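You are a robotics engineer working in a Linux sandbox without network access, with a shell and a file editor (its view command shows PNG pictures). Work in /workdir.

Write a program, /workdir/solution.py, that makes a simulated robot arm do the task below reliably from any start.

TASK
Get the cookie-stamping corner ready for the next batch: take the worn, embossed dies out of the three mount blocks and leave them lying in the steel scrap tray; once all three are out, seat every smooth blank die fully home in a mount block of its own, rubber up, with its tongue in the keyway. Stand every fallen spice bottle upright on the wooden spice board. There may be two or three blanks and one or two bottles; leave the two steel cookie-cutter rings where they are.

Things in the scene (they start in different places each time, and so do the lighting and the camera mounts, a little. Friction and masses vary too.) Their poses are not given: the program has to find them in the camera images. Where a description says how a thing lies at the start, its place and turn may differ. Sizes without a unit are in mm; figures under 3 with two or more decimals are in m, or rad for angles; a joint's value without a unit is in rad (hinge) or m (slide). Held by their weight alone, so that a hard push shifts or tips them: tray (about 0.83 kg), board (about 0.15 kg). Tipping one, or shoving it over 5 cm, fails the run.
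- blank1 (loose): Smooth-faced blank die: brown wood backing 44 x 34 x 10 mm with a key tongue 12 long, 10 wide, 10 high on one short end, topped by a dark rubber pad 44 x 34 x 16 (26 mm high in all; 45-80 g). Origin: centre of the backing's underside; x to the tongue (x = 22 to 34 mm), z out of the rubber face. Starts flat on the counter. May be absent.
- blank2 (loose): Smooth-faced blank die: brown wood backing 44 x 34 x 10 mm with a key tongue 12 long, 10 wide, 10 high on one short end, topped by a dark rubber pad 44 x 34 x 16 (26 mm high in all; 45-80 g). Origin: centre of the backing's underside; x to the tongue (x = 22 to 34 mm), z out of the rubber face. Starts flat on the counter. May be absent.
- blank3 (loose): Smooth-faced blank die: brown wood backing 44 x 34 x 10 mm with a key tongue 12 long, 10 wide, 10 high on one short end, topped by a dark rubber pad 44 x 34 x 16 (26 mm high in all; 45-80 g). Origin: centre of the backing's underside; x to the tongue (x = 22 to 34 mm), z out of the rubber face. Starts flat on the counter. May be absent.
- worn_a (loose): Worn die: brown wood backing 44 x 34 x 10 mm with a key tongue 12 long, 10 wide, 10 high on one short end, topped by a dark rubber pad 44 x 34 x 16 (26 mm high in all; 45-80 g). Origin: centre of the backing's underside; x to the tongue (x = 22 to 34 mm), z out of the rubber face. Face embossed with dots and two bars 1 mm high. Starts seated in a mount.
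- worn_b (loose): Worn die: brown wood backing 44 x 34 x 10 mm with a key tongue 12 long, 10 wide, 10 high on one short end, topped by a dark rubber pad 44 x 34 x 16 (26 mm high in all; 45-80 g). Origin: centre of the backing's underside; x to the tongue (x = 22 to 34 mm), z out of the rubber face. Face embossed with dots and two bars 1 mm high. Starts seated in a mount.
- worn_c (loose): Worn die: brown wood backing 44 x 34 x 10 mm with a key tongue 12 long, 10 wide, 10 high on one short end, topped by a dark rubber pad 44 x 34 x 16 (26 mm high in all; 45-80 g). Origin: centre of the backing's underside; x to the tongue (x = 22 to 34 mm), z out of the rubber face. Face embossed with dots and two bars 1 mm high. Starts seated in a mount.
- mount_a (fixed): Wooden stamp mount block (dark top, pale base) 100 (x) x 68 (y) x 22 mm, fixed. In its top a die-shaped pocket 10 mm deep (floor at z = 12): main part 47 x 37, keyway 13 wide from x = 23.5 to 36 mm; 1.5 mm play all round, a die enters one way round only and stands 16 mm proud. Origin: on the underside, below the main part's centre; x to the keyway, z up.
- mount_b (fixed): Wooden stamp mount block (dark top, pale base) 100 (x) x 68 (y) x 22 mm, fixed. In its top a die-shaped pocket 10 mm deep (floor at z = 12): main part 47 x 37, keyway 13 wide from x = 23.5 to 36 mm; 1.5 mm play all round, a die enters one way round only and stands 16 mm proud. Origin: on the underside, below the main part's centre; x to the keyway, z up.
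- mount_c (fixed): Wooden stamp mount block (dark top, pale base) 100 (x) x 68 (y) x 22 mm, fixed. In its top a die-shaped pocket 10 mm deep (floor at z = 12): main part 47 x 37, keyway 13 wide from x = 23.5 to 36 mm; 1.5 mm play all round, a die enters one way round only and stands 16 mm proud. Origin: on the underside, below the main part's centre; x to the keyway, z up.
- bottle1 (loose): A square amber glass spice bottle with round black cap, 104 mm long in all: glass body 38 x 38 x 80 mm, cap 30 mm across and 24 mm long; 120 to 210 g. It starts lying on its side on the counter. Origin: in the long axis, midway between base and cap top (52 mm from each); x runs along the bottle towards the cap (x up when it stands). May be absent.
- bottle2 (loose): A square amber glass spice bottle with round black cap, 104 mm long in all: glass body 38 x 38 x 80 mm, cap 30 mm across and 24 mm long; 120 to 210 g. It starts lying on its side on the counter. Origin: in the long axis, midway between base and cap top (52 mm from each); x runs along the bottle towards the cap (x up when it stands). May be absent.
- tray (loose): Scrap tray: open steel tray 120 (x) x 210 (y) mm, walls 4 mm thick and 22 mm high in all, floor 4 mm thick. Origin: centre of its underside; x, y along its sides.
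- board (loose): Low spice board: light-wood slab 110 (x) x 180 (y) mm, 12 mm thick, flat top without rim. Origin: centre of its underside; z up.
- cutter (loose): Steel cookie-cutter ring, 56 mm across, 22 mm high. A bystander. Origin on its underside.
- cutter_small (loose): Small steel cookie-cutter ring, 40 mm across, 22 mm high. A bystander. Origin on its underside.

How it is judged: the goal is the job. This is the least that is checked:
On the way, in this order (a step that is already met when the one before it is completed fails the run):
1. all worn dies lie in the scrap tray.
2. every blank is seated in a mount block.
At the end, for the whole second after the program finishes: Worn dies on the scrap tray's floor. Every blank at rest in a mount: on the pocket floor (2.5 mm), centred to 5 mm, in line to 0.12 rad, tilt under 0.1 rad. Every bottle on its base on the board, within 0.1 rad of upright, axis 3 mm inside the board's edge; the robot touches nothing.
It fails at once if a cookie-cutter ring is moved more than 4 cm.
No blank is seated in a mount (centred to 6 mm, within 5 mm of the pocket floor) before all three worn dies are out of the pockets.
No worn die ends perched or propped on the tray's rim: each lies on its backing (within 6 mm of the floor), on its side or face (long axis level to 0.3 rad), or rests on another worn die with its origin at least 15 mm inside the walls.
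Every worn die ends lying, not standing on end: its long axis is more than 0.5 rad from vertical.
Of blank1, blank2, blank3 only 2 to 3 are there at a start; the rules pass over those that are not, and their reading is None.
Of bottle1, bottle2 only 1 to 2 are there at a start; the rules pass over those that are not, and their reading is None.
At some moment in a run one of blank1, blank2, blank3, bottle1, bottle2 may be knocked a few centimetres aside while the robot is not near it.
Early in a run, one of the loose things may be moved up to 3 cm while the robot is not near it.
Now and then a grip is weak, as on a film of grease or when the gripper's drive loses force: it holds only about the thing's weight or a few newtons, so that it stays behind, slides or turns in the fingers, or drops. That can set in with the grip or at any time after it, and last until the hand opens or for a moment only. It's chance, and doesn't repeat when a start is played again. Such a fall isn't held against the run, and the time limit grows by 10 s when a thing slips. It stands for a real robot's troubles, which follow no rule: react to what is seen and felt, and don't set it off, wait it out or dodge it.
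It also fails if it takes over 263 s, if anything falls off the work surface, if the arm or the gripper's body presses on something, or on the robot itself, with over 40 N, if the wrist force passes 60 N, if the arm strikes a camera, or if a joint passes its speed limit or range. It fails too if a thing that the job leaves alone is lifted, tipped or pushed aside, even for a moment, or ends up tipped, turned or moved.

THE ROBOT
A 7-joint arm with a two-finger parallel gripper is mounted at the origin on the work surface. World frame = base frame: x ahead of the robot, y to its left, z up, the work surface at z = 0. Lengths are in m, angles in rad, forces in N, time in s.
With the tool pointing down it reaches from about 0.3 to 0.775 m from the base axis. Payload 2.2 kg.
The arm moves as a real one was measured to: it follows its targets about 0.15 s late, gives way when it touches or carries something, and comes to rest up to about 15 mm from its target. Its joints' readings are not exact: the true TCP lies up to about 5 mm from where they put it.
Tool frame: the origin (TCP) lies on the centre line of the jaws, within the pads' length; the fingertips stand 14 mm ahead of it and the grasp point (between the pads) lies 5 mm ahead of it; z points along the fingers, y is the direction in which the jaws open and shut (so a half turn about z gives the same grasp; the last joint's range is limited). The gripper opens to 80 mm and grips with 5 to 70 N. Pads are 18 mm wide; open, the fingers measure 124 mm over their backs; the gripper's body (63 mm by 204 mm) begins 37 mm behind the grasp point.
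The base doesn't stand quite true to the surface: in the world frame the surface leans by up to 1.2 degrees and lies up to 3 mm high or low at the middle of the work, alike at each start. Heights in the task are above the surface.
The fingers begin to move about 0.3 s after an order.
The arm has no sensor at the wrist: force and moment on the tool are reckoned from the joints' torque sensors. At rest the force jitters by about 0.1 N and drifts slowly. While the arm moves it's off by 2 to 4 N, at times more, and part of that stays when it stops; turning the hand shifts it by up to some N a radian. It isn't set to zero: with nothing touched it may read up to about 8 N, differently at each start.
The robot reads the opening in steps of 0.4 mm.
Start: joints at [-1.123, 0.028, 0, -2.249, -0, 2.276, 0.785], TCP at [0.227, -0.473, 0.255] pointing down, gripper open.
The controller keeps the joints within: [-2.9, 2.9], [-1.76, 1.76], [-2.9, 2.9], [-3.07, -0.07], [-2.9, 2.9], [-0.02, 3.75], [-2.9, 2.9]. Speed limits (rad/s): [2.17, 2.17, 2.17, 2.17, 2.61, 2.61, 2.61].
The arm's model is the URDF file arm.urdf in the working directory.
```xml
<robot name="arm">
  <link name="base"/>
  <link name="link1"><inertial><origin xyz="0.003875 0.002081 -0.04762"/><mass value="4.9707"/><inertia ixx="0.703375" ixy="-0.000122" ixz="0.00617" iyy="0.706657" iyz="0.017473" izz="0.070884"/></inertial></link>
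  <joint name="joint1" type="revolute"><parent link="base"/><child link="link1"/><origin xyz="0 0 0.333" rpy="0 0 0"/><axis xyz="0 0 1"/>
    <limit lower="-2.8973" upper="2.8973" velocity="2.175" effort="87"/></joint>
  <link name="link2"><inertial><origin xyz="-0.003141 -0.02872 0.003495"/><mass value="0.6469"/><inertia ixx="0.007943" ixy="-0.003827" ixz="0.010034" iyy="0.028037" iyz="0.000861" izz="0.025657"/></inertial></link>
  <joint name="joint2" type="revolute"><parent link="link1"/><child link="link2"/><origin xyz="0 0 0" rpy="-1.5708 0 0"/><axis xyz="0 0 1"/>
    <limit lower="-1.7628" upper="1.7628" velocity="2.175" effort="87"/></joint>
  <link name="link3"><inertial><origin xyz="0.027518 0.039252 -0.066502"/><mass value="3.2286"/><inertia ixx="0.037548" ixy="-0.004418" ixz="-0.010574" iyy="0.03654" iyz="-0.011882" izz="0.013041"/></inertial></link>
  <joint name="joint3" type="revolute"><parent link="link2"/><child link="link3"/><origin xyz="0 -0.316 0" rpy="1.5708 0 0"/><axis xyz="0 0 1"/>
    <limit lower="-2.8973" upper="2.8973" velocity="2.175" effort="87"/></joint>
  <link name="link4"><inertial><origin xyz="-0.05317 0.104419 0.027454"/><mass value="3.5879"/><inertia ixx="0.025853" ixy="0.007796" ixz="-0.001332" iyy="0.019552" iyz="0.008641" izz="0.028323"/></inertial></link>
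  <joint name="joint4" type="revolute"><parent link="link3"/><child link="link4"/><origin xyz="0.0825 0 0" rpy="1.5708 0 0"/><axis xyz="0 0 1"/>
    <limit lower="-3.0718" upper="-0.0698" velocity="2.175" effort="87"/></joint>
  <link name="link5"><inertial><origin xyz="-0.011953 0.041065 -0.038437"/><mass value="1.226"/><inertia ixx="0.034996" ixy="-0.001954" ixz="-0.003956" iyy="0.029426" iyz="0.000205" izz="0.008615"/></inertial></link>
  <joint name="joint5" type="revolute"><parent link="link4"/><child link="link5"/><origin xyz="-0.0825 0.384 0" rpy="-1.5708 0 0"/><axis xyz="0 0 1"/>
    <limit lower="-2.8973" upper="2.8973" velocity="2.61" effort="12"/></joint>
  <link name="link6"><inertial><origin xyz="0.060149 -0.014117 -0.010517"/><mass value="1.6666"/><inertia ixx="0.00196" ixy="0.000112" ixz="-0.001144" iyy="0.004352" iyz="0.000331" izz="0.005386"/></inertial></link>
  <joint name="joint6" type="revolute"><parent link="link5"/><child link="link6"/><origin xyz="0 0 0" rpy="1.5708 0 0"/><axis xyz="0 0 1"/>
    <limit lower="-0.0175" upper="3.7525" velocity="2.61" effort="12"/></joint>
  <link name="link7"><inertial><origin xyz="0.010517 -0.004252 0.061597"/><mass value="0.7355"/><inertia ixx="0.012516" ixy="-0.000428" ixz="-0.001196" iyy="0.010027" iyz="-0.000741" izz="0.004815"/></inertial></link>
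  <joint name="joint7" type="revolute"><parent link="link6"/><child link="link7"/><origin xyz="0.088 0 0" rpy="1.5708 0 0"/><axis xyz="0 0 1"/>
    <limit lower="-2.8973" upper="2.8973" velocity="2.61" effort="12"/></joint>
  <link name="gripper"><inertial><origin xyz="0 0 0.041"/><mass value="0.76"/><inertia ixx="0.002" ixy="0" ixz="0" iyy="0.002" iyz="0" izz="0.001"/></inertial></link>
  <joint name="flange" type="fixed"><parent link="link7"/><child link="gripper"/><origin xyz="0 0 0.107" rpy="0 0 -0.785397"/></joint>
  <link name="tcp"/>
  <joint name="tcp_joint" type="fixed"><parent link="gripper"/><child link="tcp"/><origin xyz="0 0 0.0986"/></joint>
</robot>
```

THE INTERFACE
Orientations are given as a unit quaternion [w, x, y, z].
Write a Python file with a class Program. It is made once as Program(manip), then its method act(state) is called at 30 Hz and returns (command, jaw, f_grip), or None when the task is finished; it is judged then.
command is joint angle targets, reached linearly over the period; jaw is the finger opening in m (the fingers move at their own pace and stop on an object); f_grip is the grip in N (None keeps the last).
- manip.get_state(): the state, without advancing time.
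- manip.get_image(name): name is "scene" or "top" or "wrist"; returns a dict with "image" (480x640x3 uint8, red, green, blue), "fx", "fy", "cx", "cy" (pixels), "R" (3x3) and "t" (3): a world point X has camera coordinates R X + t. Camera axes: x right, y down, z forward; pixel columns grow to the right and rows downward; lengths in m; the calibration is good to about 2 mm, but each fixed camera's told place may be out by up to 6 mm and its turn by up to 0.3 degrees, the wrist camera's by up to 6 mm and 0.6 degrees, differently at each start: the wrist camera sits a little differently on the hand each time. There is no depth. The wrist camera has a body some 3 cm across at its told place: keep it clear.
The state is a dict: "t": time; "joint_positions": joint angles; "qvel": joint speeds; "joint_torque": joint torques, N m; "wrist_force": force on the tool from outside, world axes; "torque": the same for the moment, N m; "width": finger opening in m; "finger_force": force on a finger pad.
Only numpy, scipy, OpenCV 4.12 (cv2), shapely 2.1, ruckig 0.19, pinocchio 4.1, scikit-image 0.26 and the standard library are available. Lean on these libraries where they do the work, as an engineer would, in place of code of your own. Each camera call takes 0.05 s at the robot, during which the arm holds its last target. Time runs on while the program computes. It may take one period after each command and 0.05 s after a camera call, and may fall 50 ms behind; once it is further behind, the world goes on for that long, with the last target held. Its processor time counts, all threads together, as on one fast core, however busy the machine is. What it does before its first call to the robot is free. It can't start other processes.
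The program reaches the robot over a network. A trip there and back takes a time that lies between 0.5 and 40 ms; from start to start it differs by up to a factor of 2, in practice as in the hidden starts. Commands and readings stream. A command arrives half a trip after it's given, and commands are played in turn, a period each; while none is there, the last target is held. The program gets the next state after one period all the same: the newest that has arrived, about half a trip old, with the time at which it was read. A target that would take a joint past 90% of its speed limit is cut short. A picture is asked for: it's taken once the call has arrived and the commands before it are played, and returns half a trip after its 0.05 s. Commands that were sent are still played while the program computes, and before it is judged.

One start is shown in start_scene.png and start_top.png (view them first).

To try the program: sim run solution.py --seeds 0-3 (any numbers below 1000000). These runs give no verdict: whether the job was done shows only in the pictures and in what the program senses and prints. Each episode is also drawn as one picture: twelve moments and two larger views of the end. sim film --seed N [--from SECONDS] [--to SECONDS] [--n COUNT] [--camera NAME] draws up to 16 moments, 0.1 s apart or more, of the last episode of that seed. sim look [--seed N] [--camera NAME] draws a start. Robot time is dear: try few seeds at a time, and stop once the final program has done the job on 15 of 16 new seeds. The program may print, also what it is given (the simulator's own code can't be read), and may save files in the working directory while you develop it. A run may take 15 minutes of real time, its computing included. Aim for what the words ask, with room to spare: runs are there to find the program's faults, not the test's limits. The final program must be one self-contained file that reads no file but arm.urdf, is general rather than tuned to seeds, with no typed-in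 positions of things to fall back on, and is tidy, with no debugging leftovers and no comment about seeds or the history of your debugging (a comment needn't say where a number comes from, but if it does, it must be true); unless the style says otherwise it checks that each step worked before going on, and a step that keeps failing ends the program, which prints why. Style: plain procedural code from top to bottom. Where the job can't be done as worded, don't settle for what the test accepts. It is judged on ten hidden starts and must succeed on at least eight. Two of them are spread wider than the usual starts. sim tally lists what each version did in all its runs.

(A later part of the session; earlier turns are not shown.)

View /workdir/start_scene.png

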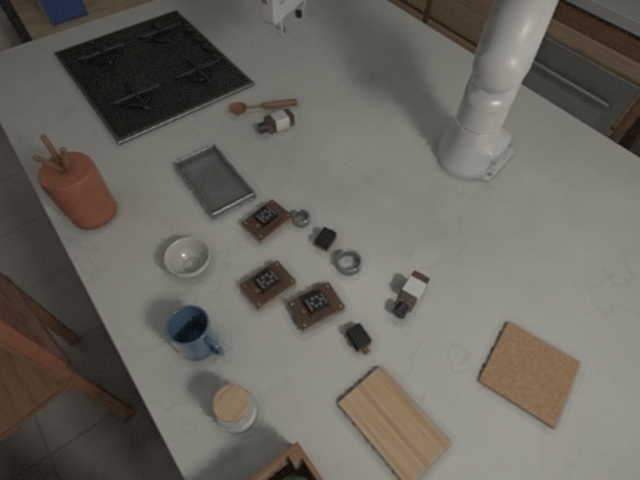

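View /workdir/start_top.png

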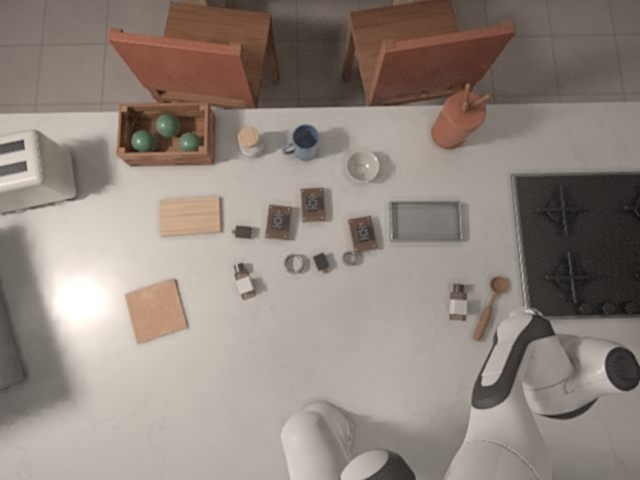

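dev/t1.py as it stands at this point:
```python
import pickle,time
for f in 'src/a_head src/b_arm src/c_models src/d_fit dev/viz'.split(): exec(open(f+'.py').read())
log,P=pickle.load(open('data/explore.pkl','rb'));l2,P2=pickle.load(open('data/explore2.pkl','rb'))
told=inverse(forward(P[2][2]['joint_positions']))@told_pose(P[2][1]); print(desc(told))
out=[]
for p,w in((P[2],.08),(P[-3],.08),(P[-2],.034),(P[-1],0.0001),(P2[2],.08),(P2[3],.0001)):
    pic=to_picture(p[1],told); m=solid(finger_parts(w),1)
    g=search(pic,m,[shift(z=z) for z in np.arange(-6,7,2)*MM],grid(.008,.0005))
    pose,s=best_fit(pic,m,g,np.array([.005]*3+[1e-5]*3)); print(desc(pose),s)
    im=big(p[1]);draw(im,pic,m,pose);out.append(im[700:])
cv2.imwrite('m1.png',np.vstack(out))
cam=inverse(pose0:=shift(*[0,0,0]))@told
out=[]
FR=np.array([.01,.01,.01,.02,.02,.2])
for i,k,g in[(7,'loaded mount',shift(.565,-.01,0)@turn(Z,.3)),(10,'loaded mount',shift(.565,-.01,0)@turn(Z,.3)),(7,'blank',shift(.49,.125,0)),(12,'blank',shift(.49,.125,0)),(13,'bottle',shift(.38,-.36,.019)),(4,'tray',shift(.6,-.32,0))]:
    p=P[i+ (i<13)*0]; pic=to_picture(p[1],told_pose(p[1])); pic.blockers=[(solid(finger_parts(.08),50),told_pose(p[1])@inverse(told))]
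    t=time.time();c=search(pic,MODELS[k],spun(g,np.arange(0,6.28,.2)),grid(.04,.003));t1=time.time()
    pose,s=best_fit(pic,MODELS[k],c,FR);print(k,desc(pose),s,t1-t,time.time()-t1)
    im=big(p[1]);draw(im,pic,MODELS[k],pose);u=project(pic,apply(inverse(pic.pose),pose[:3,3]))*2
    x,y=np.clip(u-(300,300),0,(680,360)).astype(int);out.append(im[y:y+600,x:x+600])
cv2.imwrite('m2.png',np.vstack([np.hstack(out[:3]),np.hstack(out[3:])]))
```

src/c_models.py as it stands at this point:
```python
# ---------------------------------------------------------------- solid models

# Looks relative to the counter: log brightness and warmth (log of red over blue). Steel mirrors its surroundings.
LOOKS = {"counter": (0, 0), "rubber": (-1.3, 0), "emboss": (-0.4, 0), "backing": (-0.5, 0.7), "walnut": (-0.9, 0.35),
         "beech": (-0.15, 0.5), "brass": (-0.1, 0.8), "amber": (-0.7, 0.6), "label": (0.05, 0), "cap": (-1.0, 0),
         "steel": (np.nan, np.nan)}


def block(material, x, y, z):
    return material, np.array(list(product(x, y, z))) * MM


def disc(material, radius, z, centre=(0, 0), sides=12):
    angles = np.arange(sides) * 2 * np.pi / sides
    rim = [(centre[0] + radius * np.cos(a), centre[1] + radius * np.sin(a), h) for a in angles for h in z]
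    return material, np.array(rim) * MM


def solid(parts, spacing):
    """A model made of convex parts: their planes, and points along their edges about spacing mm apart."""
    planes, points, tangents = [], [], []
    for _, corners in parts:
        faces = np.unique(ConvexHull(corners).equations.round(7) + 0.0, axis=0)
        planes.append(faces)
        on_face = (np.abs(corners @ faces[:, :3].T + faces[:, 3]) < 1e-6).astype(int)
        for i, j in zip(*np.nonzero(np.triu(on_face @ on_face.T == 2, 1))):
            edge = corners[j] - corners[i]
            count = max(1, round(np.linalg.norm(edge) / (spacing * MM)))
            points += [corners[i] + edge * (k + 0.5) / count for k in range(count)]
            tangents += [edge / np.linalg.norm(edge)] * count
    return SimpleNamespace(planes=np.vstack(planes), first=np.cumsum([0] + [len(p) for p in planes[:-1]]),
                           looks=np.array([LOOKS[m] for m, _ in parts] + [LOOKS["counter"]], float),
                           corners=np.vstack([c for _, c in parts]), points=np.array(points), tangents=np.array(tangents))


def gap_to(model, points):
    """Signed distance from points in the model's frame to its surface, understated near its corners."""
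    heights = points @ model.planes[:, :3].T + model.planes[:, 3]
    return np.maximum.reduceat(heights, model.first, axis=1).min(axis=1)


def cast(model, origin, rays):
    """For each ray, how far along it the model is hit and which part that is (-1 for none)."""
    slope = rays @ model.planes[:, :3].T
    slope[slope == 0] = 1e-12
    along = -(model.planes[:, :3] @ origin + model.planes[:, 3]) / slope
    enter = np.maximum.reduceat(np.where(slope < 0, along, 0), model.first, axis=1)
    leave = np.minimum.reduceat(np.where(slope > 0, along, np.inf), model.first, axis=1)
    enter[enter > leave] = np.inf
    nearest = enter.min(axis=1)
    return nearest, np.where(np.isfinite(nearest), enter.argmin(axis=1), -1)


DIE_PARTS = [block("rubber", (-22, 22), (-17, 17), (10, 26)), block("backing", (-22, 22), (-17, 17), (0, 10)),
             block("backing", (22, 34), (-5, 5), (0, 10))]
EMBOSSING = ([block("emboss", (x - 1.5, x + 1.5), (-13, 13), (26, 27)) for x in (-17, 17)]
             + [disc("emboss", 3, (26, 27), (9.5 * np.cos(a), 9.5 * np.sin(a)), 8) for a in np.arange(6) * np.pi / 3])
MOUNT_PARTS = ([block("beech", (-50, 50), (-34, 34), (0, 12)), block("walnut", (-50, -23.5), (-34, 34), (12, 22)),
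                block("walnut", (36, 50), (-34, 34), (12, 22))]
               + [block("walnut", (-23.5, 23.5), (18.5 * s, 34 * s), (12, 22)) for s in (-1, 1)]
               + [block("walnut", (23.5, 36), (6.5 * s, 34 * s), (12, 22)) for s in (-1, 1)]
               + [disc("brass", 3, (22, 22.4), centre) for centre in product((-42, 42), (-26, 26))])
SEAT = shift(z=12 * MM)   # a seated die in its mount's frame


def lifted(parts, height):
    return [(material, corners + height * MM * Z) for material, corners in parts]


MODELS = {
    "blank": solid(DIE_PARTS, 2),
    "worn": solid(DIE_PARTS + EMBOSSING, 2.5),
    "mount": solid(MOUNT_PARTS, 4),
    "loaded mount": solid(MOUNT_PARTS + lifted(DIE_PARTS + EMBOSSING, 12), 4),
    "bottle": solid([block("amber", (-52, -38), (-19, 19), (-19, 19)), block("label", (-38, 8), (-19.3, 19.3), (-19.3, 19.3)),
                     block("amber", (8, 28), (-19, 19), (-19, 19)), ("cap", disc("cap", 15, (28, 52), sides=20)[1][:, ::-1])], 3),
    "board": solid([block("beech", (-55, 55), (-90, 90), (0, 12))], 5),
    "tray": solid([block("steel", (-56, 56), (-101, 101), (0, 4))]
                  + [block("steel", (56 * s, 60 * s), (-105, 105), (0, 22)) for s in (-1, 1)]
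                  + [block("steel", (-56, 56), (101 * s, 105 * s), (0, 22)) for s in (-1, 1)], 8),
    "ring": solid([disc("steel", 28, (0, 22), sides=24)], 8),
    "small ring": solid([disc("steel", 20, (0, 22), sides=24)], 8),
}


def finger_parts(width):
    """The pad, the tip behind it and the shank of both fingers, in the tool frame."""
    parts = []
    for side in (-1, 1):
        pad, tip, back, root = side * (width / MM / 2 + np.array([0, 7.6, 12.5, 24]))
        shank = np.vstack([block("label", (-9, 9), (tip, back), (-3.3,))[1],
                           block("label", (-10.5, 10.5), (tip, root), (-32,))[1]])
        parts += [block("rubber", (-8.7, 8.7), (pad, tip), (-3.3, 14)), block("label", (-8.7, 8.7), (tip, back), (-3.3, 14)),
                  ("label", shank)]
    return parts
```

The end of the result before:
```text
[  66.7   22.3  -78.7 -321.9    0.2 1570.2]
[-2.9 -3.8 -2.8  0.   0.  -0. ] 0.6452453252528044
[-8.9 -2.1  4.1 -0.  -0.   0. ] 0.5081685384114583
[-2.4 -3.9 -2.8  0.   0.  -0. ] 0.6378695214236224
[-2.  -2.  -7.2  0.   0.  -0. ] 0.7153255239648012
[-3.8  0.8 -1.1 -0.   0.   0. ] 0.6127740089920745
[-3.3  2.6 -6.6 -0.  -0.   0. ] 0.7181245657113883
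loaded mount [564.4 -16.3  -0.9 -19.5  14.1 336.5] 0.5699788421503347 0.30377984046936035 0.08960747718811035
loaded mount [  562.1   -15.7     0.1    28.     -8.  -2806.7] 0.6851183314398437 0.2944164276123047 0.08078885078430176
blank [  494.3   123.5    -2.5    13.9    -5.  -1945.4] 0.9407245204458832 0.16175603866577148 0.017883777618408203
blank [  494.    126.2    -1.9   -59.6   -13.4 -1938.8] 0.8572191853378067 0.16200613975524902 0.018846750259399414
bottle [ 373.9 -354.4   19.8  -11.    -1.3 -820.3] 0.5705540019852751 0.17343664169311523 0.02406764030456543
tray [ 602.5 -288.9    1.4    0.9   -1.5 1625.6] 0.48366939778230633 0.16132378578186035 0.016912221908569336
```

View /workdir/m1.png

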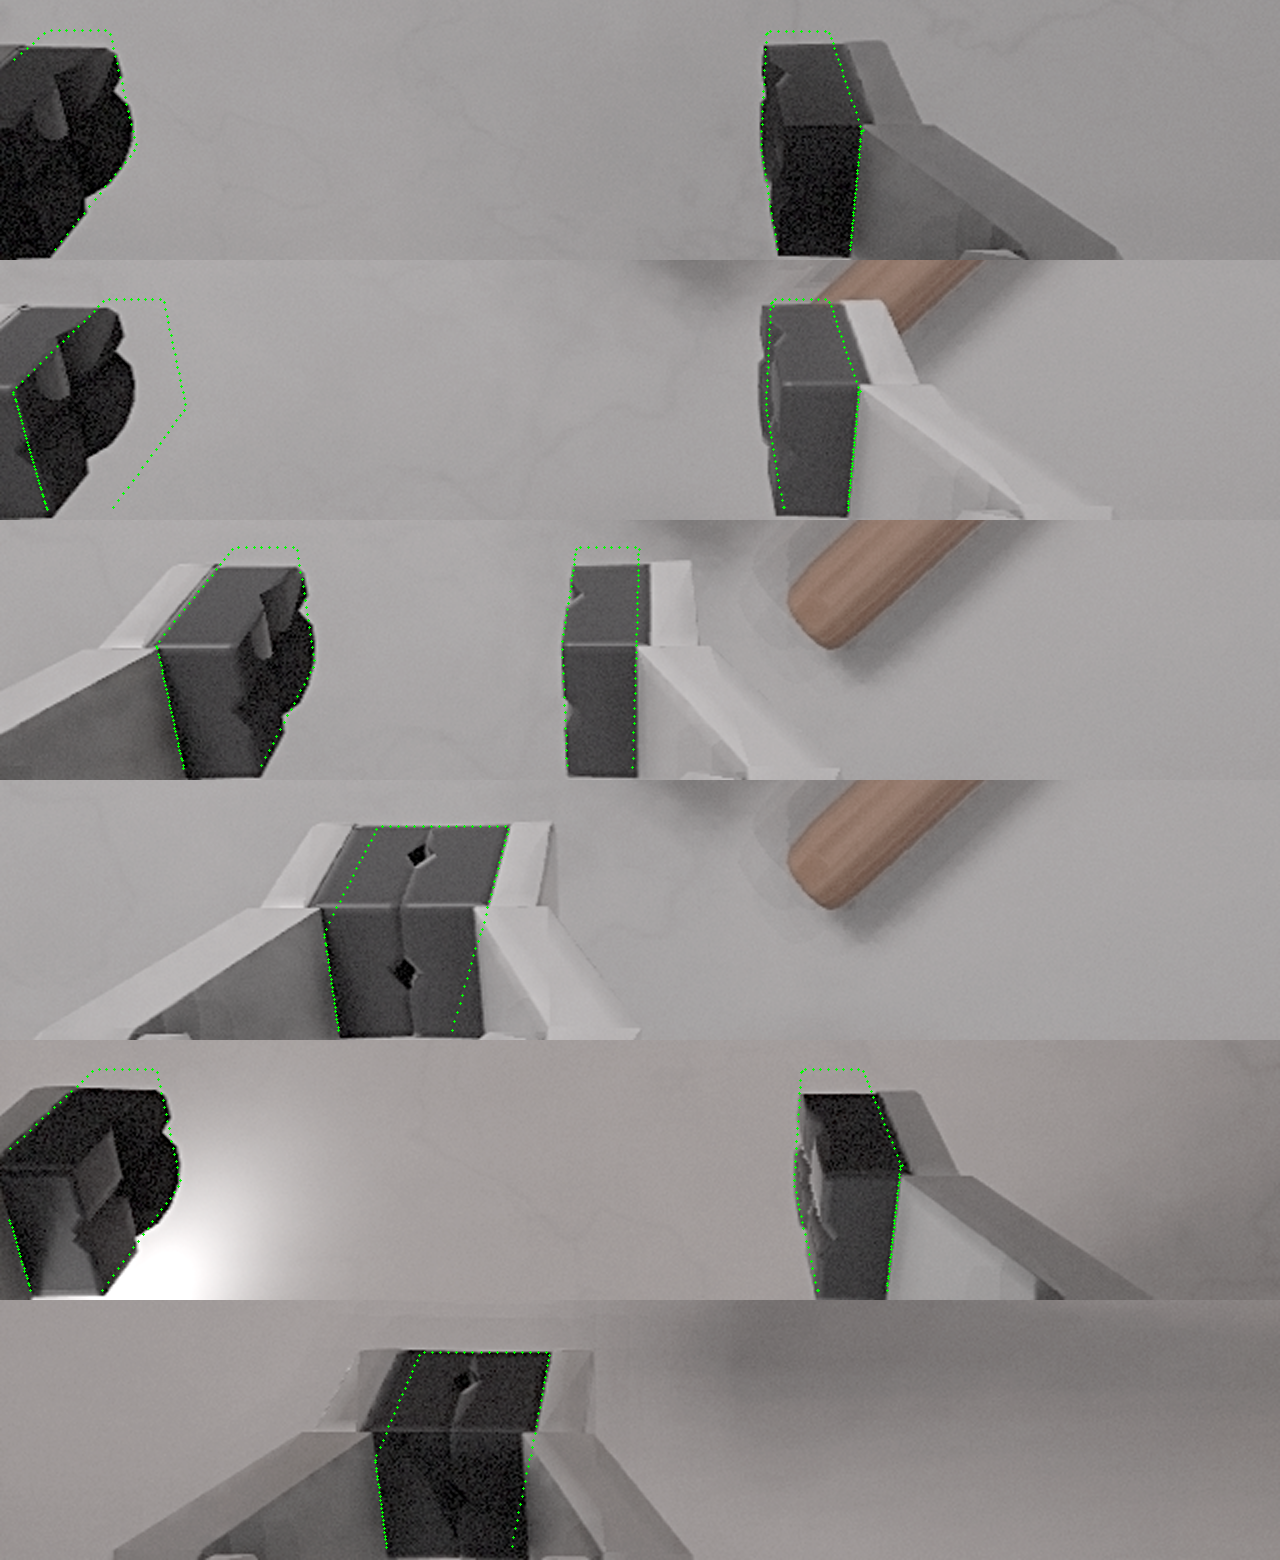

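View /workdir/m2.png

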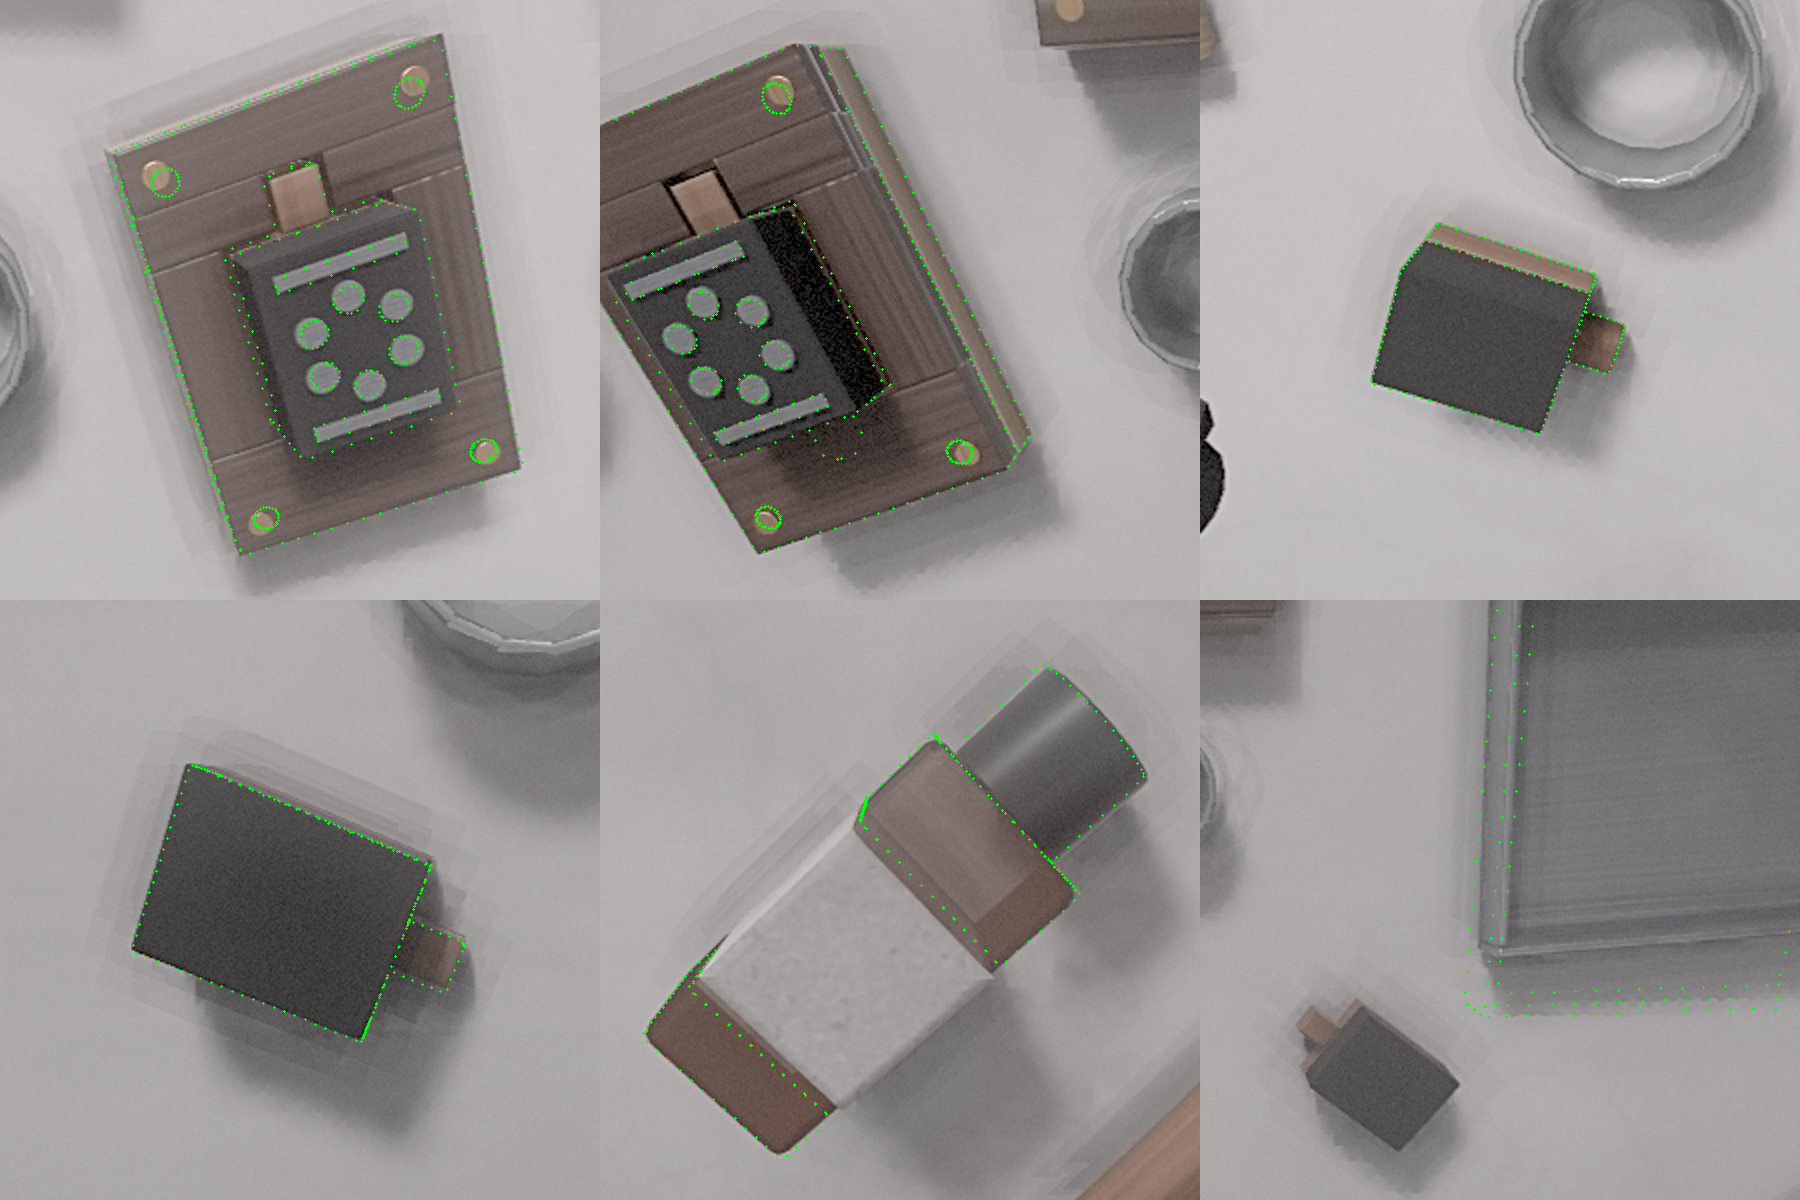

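```bash
cd /workdir; cat > dev/t2.py <<'EOF'
import pickle,time
from scipy.optimize import least_squares
for f in 'src/a_head src/b_arm src/c_models src/d_fit dev/viz'.split(): exec(open(f+'.py').read())
log,P=pickle.load(open('data/explore.pkl','rb'))
told=inverse(forward(P[2][2]['joint_positions']))@told_pose(P[2][1])
m0=shift(.564,-.016,0)@turn(Z,.336); obs=[]
for i in range(4,13):
    pic=to_picture(P[i][1],told_pose(P[i][1])); im=cv2.GaussianBlur(P[i][1]['image'].astype(np.float32),(0,0),.7)
    yel=(im[...,0]+im[...,1])/2-im[...,2]
    for sx,sy in product((-1,1),(-1,1)):
        c=apply(inverse(pic.pose)@m0,np.array([.043*sx,.027*sy,.022])); u=project(pic,c); r=int(.009*429/c[2])
        if u.min()<r or u[0]>639-r or u[1]>479-r: continue
        x,y=(u-r).astype(int); w=yel[y:y+2*r,x:x+2*r]; k=(w>(np.percentile(w,97)+np.median(w))/2).astype(np.uint8)
        n,l,st,ce=cv2.connectedComponentsWithStats(k); j=1+st[1:,4].argmax(); rad=np.sqrt(st[j,4]/np.pi)*c[2]/429*1e3
        if 2<rad<3.2 and w.max()>25: obs.append((i,sx,sy,ce[j]+(x,y),told_pose(P[i][1])@inverse(told),rad))
print(len(obs),np.median([o[-1] for o in obs]))
se=lambda v:shift(*v[:3])@turn(v[3:6])
def res(x,k):
    r=[]
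    for i,sx,sy,u,hand,_ in obs:
        c=apply(inverse(hand@shift(*x[:3])@told@turn(x[3:6]))@m0@se(x[6:12]),np.array([x[12]*sx,x[13]*sy,.0224])); n=c[:2]/c[2]
        r+=list(n*(1+k*x[14]*(n@n))*pic.focal*(1+k*x[15])+pic.centre-u)
    return np.r_[r,x[:3]/.005*.3,x[3:6]/.007*.3,x[14:]*.01]
for k in(1,0):
    r=least_squares(res,np.r_[np.zeros(12),.043,.027,0,0],args=(k,),x_scale=.001,loss='soft_l1'); print(r.x*1e3,r.fun.std())
x=r.x; cam=shift(*x[:3])@told@turn(x[3:6]); print([(o[0],*e.round(1)) for o,e in zip(obs,r.fun[:-8].reshape(-1,2))].__repr__().replace('np.float64',''))
def rect(p,pose,z,ex,ey,k=10):
    pic=to_picture(p[1],told_pose(p[1])@inverse(told)@cam)
    gx,gy=np.meshgrid(np.arange(-ex*k,ex*k)/k,-np.arange(-ey*k,ey*k)/k); u=project(pic,apply(inverse(pic.pose)@pose,np.dstack([gx,gy,gx*0+z])*MM))
    im=cv2.remap(big(p[1],1),u.astype(np.float32),None,cv2.INTER_CUBIC)
    for a in range(-60,61,5):
        for b in range(-40,41,5): cv2.circle(im,((a+ex)*k,(ey-b)*k),2 if a%10==0 and b%10==0 else 1,(0,255,0) if a and b else (0,0,255),-1)
    return im
mp=m0@se(x[6:12])
pic=to_picture(P[13][1],told_pose(P[13][1])@inverse(told)@cam); bp,_=fit(pic,MODELS['bottle'],shift(.375,-.351,.02)@turn(Z,-.82),np.array([.01,.01,.01,.01,.01,.1]))
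cv2.imwrite('m1.png',np.vstack([np.hstack([rect(P[7],mp,22.3,55,38),rect(P[7],mp,39,25,38)]),np.hstack([rect(P[13],bp,19,55,25),np.zeros((500,500,3),np.uint8)])]))
# finger corners (right finger: tip inner, tip outer, back outer, back far) at two openings
def tri(us,ws,side):
    f=lambda p:np.concatenate([project(pic,apply(inverse(cam),p+side*Y*w/2))-u for u,w in zip(us,ws)])
    r=least_squares(f,np.zeros(3)); return r.x*1e3,r.fun
u=lambda x,y,row:np.array([(x+.5)/3-.5,(y-375*row+.5)/3-.5+355])
print('R tip outer',tri([u(1265,50,0),u(974,427,1),u(765,802,2)],[.08,.034,0],1))
print('R back outer',tri([u(1304,170,0),u(975,547,1),u(735,922,2)],[.08,.034,0],1))
print('R back shank',tri([u(1290,172,0),u(955,548,1),u(712,924,2)],[.08,.034,0],1))
print('R back far',tri([u(1272,369,0),u(957,745,1),u(726,1120,2)],[.08,.034,0],1))
print('R tip inner',tri([u(1143,52,0),u(860,430,1),u(651,805,2)],[.08,.034,0],1))
print('R white tip',tri([u(1325,45,0),u(1037,421,1),u(828,798,2)],[.08,.034,0],1))
print('L tip outer',tri([u(42,55,0),u(330,428,1),u(540,803,2)],[.08,.034,0],-1))
EOF
python dev/t2.py
```

View /workdir/m1.png

```text
16 2.993019264336631
[  1.75   9.02  18.68   4.84 -25.17  11.31   1.88  -3.49 -17.21  20.67  -2.95 -19.83  43.16  27.02  10.68  -8.01] 0.682668832410652
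[  1.86   8.89  17.22   5.48 -24.4   11.6    1.9   -3.51 -16.71  18.67  -5.32 -19.53  43.17  27.09   0.     0.  ] 0.7084117545168302
[(4, (-1.7), (-0.0)), (4, (-2.3), (0.9)), (7, (0.8), (0.4)), (7, (0.7), (1.3)), (7, (0.1), (-0.4)), (7, (-0.0), (0.0)), (8, (-0.5), (-1.2)), (8, (0.0), (-0.1)), (8, (0.1), (0.2)), (9, (-0.3), (0.0)), (9, (-0.3), (0.1)), (10, (0.0), (-1.5)), (10, (-0.1), (-0.6)), (10, (0.7), (0.2)), (11, (-0.0), (0.3)), (11, (0.2), (0.0))]
R tip outer (array([ 7.51, 11.09, 26.93]), array([-0.22,  0.09,  0.52, -0.19, -0.3 ,  0.1 ]))
R back outer (array([ 6.86, 11.35, 13.63]), array([-0.03,  0.26,  0.08, -0.2 , -0.05, -0.06]))
R back shank (array([ 7.76, 10.05, 12.37]), array([-0.1 ,  0.15,  0.25,  0.02, -0.15, -0.17]))
R back far (array([-9.51,  9.72, 12.23]), array([ 0.03,  0.4 , -0.07, -0.13,  0.04, -0.27]))
R tip inner (array([ 6.57,  1.61, 27.98]), array([ 0.09,  0.32, -0.22, -0.3 ,  0.13, -0.02]))
R white tip (array([ 7.34, 16.08, 27.81]), array([-0.1 ,  0.08,  0.24,  0.15, -0.14, -0.23]))
L tip outer (array([ 8.94, -6.11, 24.93]), array([ 0.26, -0.09, -0.62,  0.19,  0.35, -0.1 ]))
```

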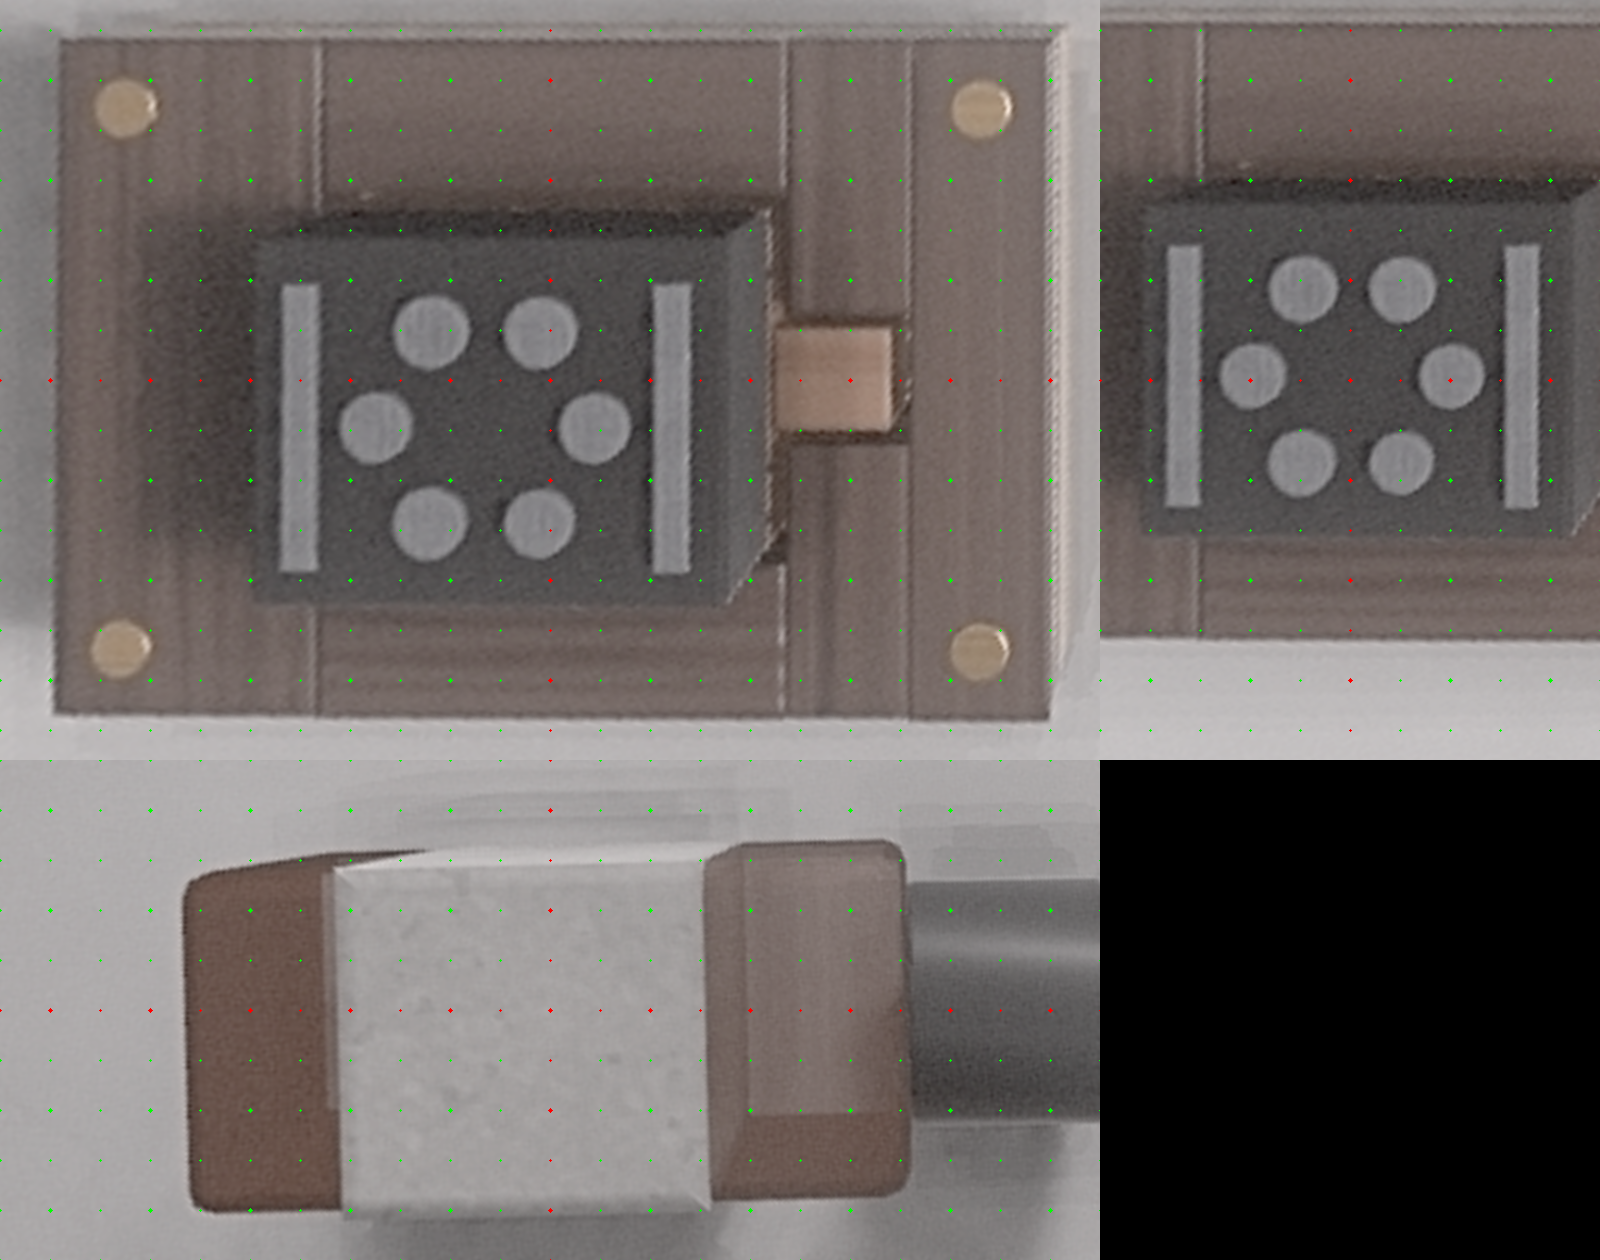

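```bash
cd /workdir; sed -i 's/^x=r.x; cam=shift(\*x\[:3\])@told@turn(x\[3:6\]);/x=r.x; cam=told;/' dev/t2.py; python dev/t2.py | tail -7
```

```text
R tip outer (array([5.21, 5.13, 9.3 ]), array([-0.33,  0.48,  0.78, -0.23, -0.45, -0.25]))
R back outer (array([ 4.65,  5.15, -4.  ]), array([-0.17,  0.48,  0.41, -0.23, -0.23, -0.25]))
R back shank (array([ 5.51,  3.81, -5.21]), array([-0.25,  0.37,  0.59, -0.  , -0.34, -0.36]))
R back far (array([-11.76,   3.79,  -5.44]), array([-0.1 ,  0.25,  0.24, -0.11, -0.14, -0.13]))
R tip inner (array([ 3.95, -4.33, 10.73]), array([-0.01,  0.7 ,  0.03, -0.34, -0.01, -0.36]))
R white tip (array([ 5.21, 10.13,  9.98]), array([-0.21,  0.48,  0.5 ,  0.11, -0.28, -0.58]))
L tip outer (array([  4.71, -12.87,   9.66]), array([ 0.15, -0.48, -0.36,  0.23,  0.21,  0.25]))
```

```bash
cd /workdir; python - <<'EOF'
s=open('src/c_models.py').read()
s=s.replace("(x - 1.5, x + 1.5)","(x - 1.6, x + 1.6)").replace('disc("emboss", 3, (26, 27), (9.5 * np.cos(a), 9.5 * np.sin(a)), 8)','disc("emboss", 3.4, (26, 27), (10 * np.cos(a), 10 * np.sin(a)), 8)')
s=s.replace("product((-42, 42), (-26, 26))","product((-43, 43), (-27, 27))").replace("(22, 22.4)","(22, 22.6)")
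i=s.index("def finger_parts")
s=s[:i]+'''def finger_parts(width):
    """The pad, the tip behind it and the shank of both fingers, in the tool frame."""
    parts = []
    for side in (-1, 1):
        pad, neck, tip, back, root = side * (width / MM / 2 + np.array([0, 7.7, 9, 14, 25]))
        shank = np.vstack([block("label", (-8.5, 8.5), (neck, back), (-1,))[1],
                           block("label", (-10, 10), (tip, root), (-32,))[1]])
        parts += [block("rubber", (-8.5, 8.5), (pad, tip), (-1, 13.7)),
                  block("label", (-8.5, 8.5), (tip, back), (-1, 13.7)), ("label", shank)]
    return parts


'''
open('src/c_models.py','w').write(s)
EOF
cat > dev/t1.py <<'EOF'
import pickle,time
from scipy.optimize import minimize
for f in 'src/a_head src/b_arm src/c_models src/d_fit dev/viz'.split(): exec(open(f+'.py').read())
log,P=pickle.load(open('data/explore.pkl','rb'));l2,P2=pickle.load(open('data/explore2.pkl','rb'))
told=inverse(forward(P[2][2]['joint_positions']))@told_pose(P[2][1]); print(desc(told))
out=[]
for p,w in((P[2],.08),(P[-3],.08),(P[-2],.034),(P[-1],0.0001),(P2[2],.08),(P2[3],.0001)):
    pic=to_picture(p[1],told); m=solid(finger_parts(w),.5); k=np.abs(m.points[:,1])>w/2+.003; m.points=m.points[k];m.tangents=m.tangents[k]
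    g=search(pic,m,[shift(z=z) for z in np.arange(-7,8,2)*MM],grid(.008,.0005))
    pose,s=best_fit(pic,m,g,np.array([.005]*3+[1e-5]*3)); print(desc(pose),s)
    if w==.034: cam=inverse(pose)@told
    im=big(p[1]);draw(im,pic,m,pose);out.append(im[700:])
cv2.imwrite('m1.png',np.vstack(out))
out=[]
FR=np.array([.01,.01,.01,.02,.02,.2])
def bot(a,b): return solid([block("amber", (-52, a), (-19, 19), (-19, 19)), block("label", (a,b), (-19.3, 19.3), (-19.3, 19.3)),block("amber", (b, 28), (-19, 19), (-19, 19)), ("cap", disc("cap", 15, (28, 52), sides=20)[1][:, ::-1])], 3)
for i,k,g in[(j,'loaded mount',shift(.565,-.01,0)@turn(Z,.3)) for j in (4,5,7,8,9,10)]+[(j,'blank',shift(.49,.125,0)) for j in (5,6,7,8,12)]+[(13,'bottle',shift(.38,-.36,.019)),(3,'bottle',shift(.38,-.36,.019)),(6,'bottle',shift(.35,.3,.019))]:
    p=P[i]; hand=told_pose(p[1])@inverse(told); pic=to_picture(p[1],hand@cam); pic.blockers=[(solid(finger_parts(.08),50),hand)]
    t=time.time();c=search(pic,MODELS[k],spun(g,np.arange(0,6.28,.2) if k[0]=='b' else [0]),grid(.04,.003));t1=time.time()
    pose,s=best_fit(pic,MODELS[k],c,FR);print(k,desc(pose),s,t1-t,time.time()-t1)
    if k=='bottle':
        print([(a,b,round(float(fit(pic,bot(a,b),pose,FR)[1]),2)) for a in (-38,-37,-36,-35,-34,-32) for b in (3,4,5,6,7,8)])
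    im=big(p[1]);draw(im,pic,MODELS[k],pose);u=project(pic,apply(inverse(pic.pose),pose[:3,3]))*2
    x,y=np.clip(u-(300,300),0,(680,360)).astype(int);out.append(im[y:y+600,x:x+600])
cv2.imwrite('m2.png',np.vstack([np.hstack(out[2:5]),np.hstack(out[-3:])]))
EOF
python dev/t1.py
```

View /workdir/m2.png

```text
[  66.7   22.3  -78.7 -321.9    0.2 1570.2]
[-3.4 -3.5 -3.6  0.  -0.  -0. ] 0.7423259658375007
[-3.7 -3.7 -3.7  0.  -0.   0. ] 0.841726618705036
[-2.8 -4.  -4.8 -0.  -0.   0. ] 0.9230769230769231
[-0.9 -3.2 -6.9 -0.  -0.  -0. ] 0.7737753634099607
[-4.9  0.7 -3.2 -0.   0.   0. ] 0.9251336898395722
[-3.9  1.  -4.8 -0.  -0.   0. ] 0.8558331742976446
loaded mount [564.8 -22.5  -4.7 -18.    8.8 331.4] 0.7923741743608804 0.011252164840698242 0.028912782669067383
loaded mount [569.1 -20.9  -2.4 -10.4   6.2 330.3] 0.7205243285302431 0.011067390441894531 0.029599428176879883
loaded mount [567.2 -20.3  -5.8 -16.6  14.9 334. ] 0.737836929739086 0.011201620101928711 0.03257107734680176
loaded mount [568.8 -20.1  -2.9  -3.6   1.2 336.4] 0.7723807986016327 0.01152348518371582 0.028065919876098633
loaded mount [569.3 -18.   -2.8 -11.3  -2.6 333.8] 0.9094638521294403 0.010774374008178711 0.021347761154174805
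loaded mount [564.9 -19.7  -4.7 -24.    7.7 335.4] 0.9006798528232737 0.010925531387329102 0.026415348052978516
blank [  499.    117.     -7.4     3.5    -3.3 -1950.7] 0.9588190665076138 0.15737318992614746 0.01680612564086914
blank [  503.1   118.4    -6.1     8.8     3.7 -1940.4] 0.9813433629782932 0.15781211853027344 0.019353151321411133
blank [  497.1   119.3    -7.1    14.1    -4.6 -1945.6] 0.9466382914743731 0.15731072425842285 0.017609834671020508
blank [  497.6   117.5    -7.7     7.9    -4.9 -1942.4] 1.0 0.16440081596374512 0.019289731979370117
blank [  497.    122.3    -6.5   -59.7    -9.3 -1938. ] 0.9155023999371235 0.15860939025878906 0.017370223999023438
bottle [ 376.8 -358.6   15.1  -11.    -1.8 -820.2] 0.5749628820409464 0.1705174446105957 0.024482250213623047
[(-38, 3, 0.61), (-38, 4, 0.72), (-38, 5, 0.76), (-38, 6, 0.74), (-38, 7, 0.64), (-38, 8, 0.61), (-37, 3, 0.66), (-37, 4, 0.65), (-37, 5, 0.83), (-37, 6, 0.81), (-37, 7, 0.7), (-37, 8, 0.64), (-36, 3, 0.66), (-36, 4, 0.68), (-36, 5, 0.83), (-36, 6, 0.82), (-36, 7, 0.72), (-36, 8, 0.69), (-35, 3, 0.69), (-35, 4, 0.72), (-35, 5, 0.82), (-35, 6, 0.87), (-35, 7, 0.75), (-35, 8, 0.77), (-34, 3, 0.57), (-34, 4, 0.6), (-34, 5, 0.73), (-34, 6, 0.79), (-34, 7, 0.69), (-34, 8, 0.68), (-32, 3, 0.56), (-32, 4, 0.57), (-32, 5, 0.69), (-32, 6, 0.74), (-32, 7, 0.64), (-32, 8, 0.65)]
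bottle [ 371.  -363.6   10.6   -5.2  -30.4 -818.6] 0.7407297907248198 0.1698307991027832 0.025663137435913086
[(-38, 3, 0.75), (-38, 4, 0.87), (-38, 5, 0.89), (-38, 6, 0.82), (-38, 7, 0.78), (-38, 8, 0.73), (-37, 3, 0.7), (-37, 4, 0.89), (-37, 5, 0.93), (-37, 6, 0.91), (-37, 7, 0.84), (-37, 8, 0.79), (-36, 3, 0.75), (-36, 4, 0.75), (-36, 5, 0.97), (-36, 6, 0.97), (-36, 7, 0.93), (-36, 8, 0.81), (-35, 3, 0.74), (-35, 4, 0.74), (-35, 5, 0.94), (-35, 6, 0.95), (-35, 7, 0.94), (-35, 8, 0.87), (-34, 3, 0.64), (-34, 4, 0.65), (-34, 5, 0.72), (-34, 6, 0.92), (-34, 7, 0.86), (-34, 8, 0.85), (-32, 3, 0.53), (-32, 4, 0.64), (-32, 5, 0.71), (-32, 6, 0.75), (-32, 7, 0.71), (-32, 8, 0.7)]
bottle [339.5 291.1   3.8  -0.  -24.2 477.5] 0.6966863778824609 0.16978073120117188 0.025022506713867188
[(-38, 3, 0.84), (-38, 4, 0.9), (-38, 5, 0.91), (-38, 6, 0.91), (-38, 7, 0.77), (-38, 8, 0.71), (-37, 3, 0.77), (-37, 4, 0.89), (-37, 5, 0.88), (-37, 6, 0.9), (-37, 7, 0.79), (-37, 8, 0.74), (-36, 3, 0.75), (-36, 4, 0.83), (-36, 5, 0.93), (-36, 6, 0.95), (-36, 7, 0.83), (-36, 8, 0.83), (-35, 3, 0.72), (-35, 4, 0.77), (-35, 5, 0.9), (-35, 6, 0.92), (-35, 7, 0.84), (-35, 8, 0.82), (-34, 3, 0.72), (-34, 4, 0.76), (-34, 5, 0.74), (-34, 6, 0.89), (-34, 7, 0.83), (-34, 8, 0.81), (-32, 3, 0.69), (-32, 4, 0.76), (-32, 5, 0.73), (-32, 6, 0.77), (-32, 7, 0.68), (-32, 8, 0.67)]
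```

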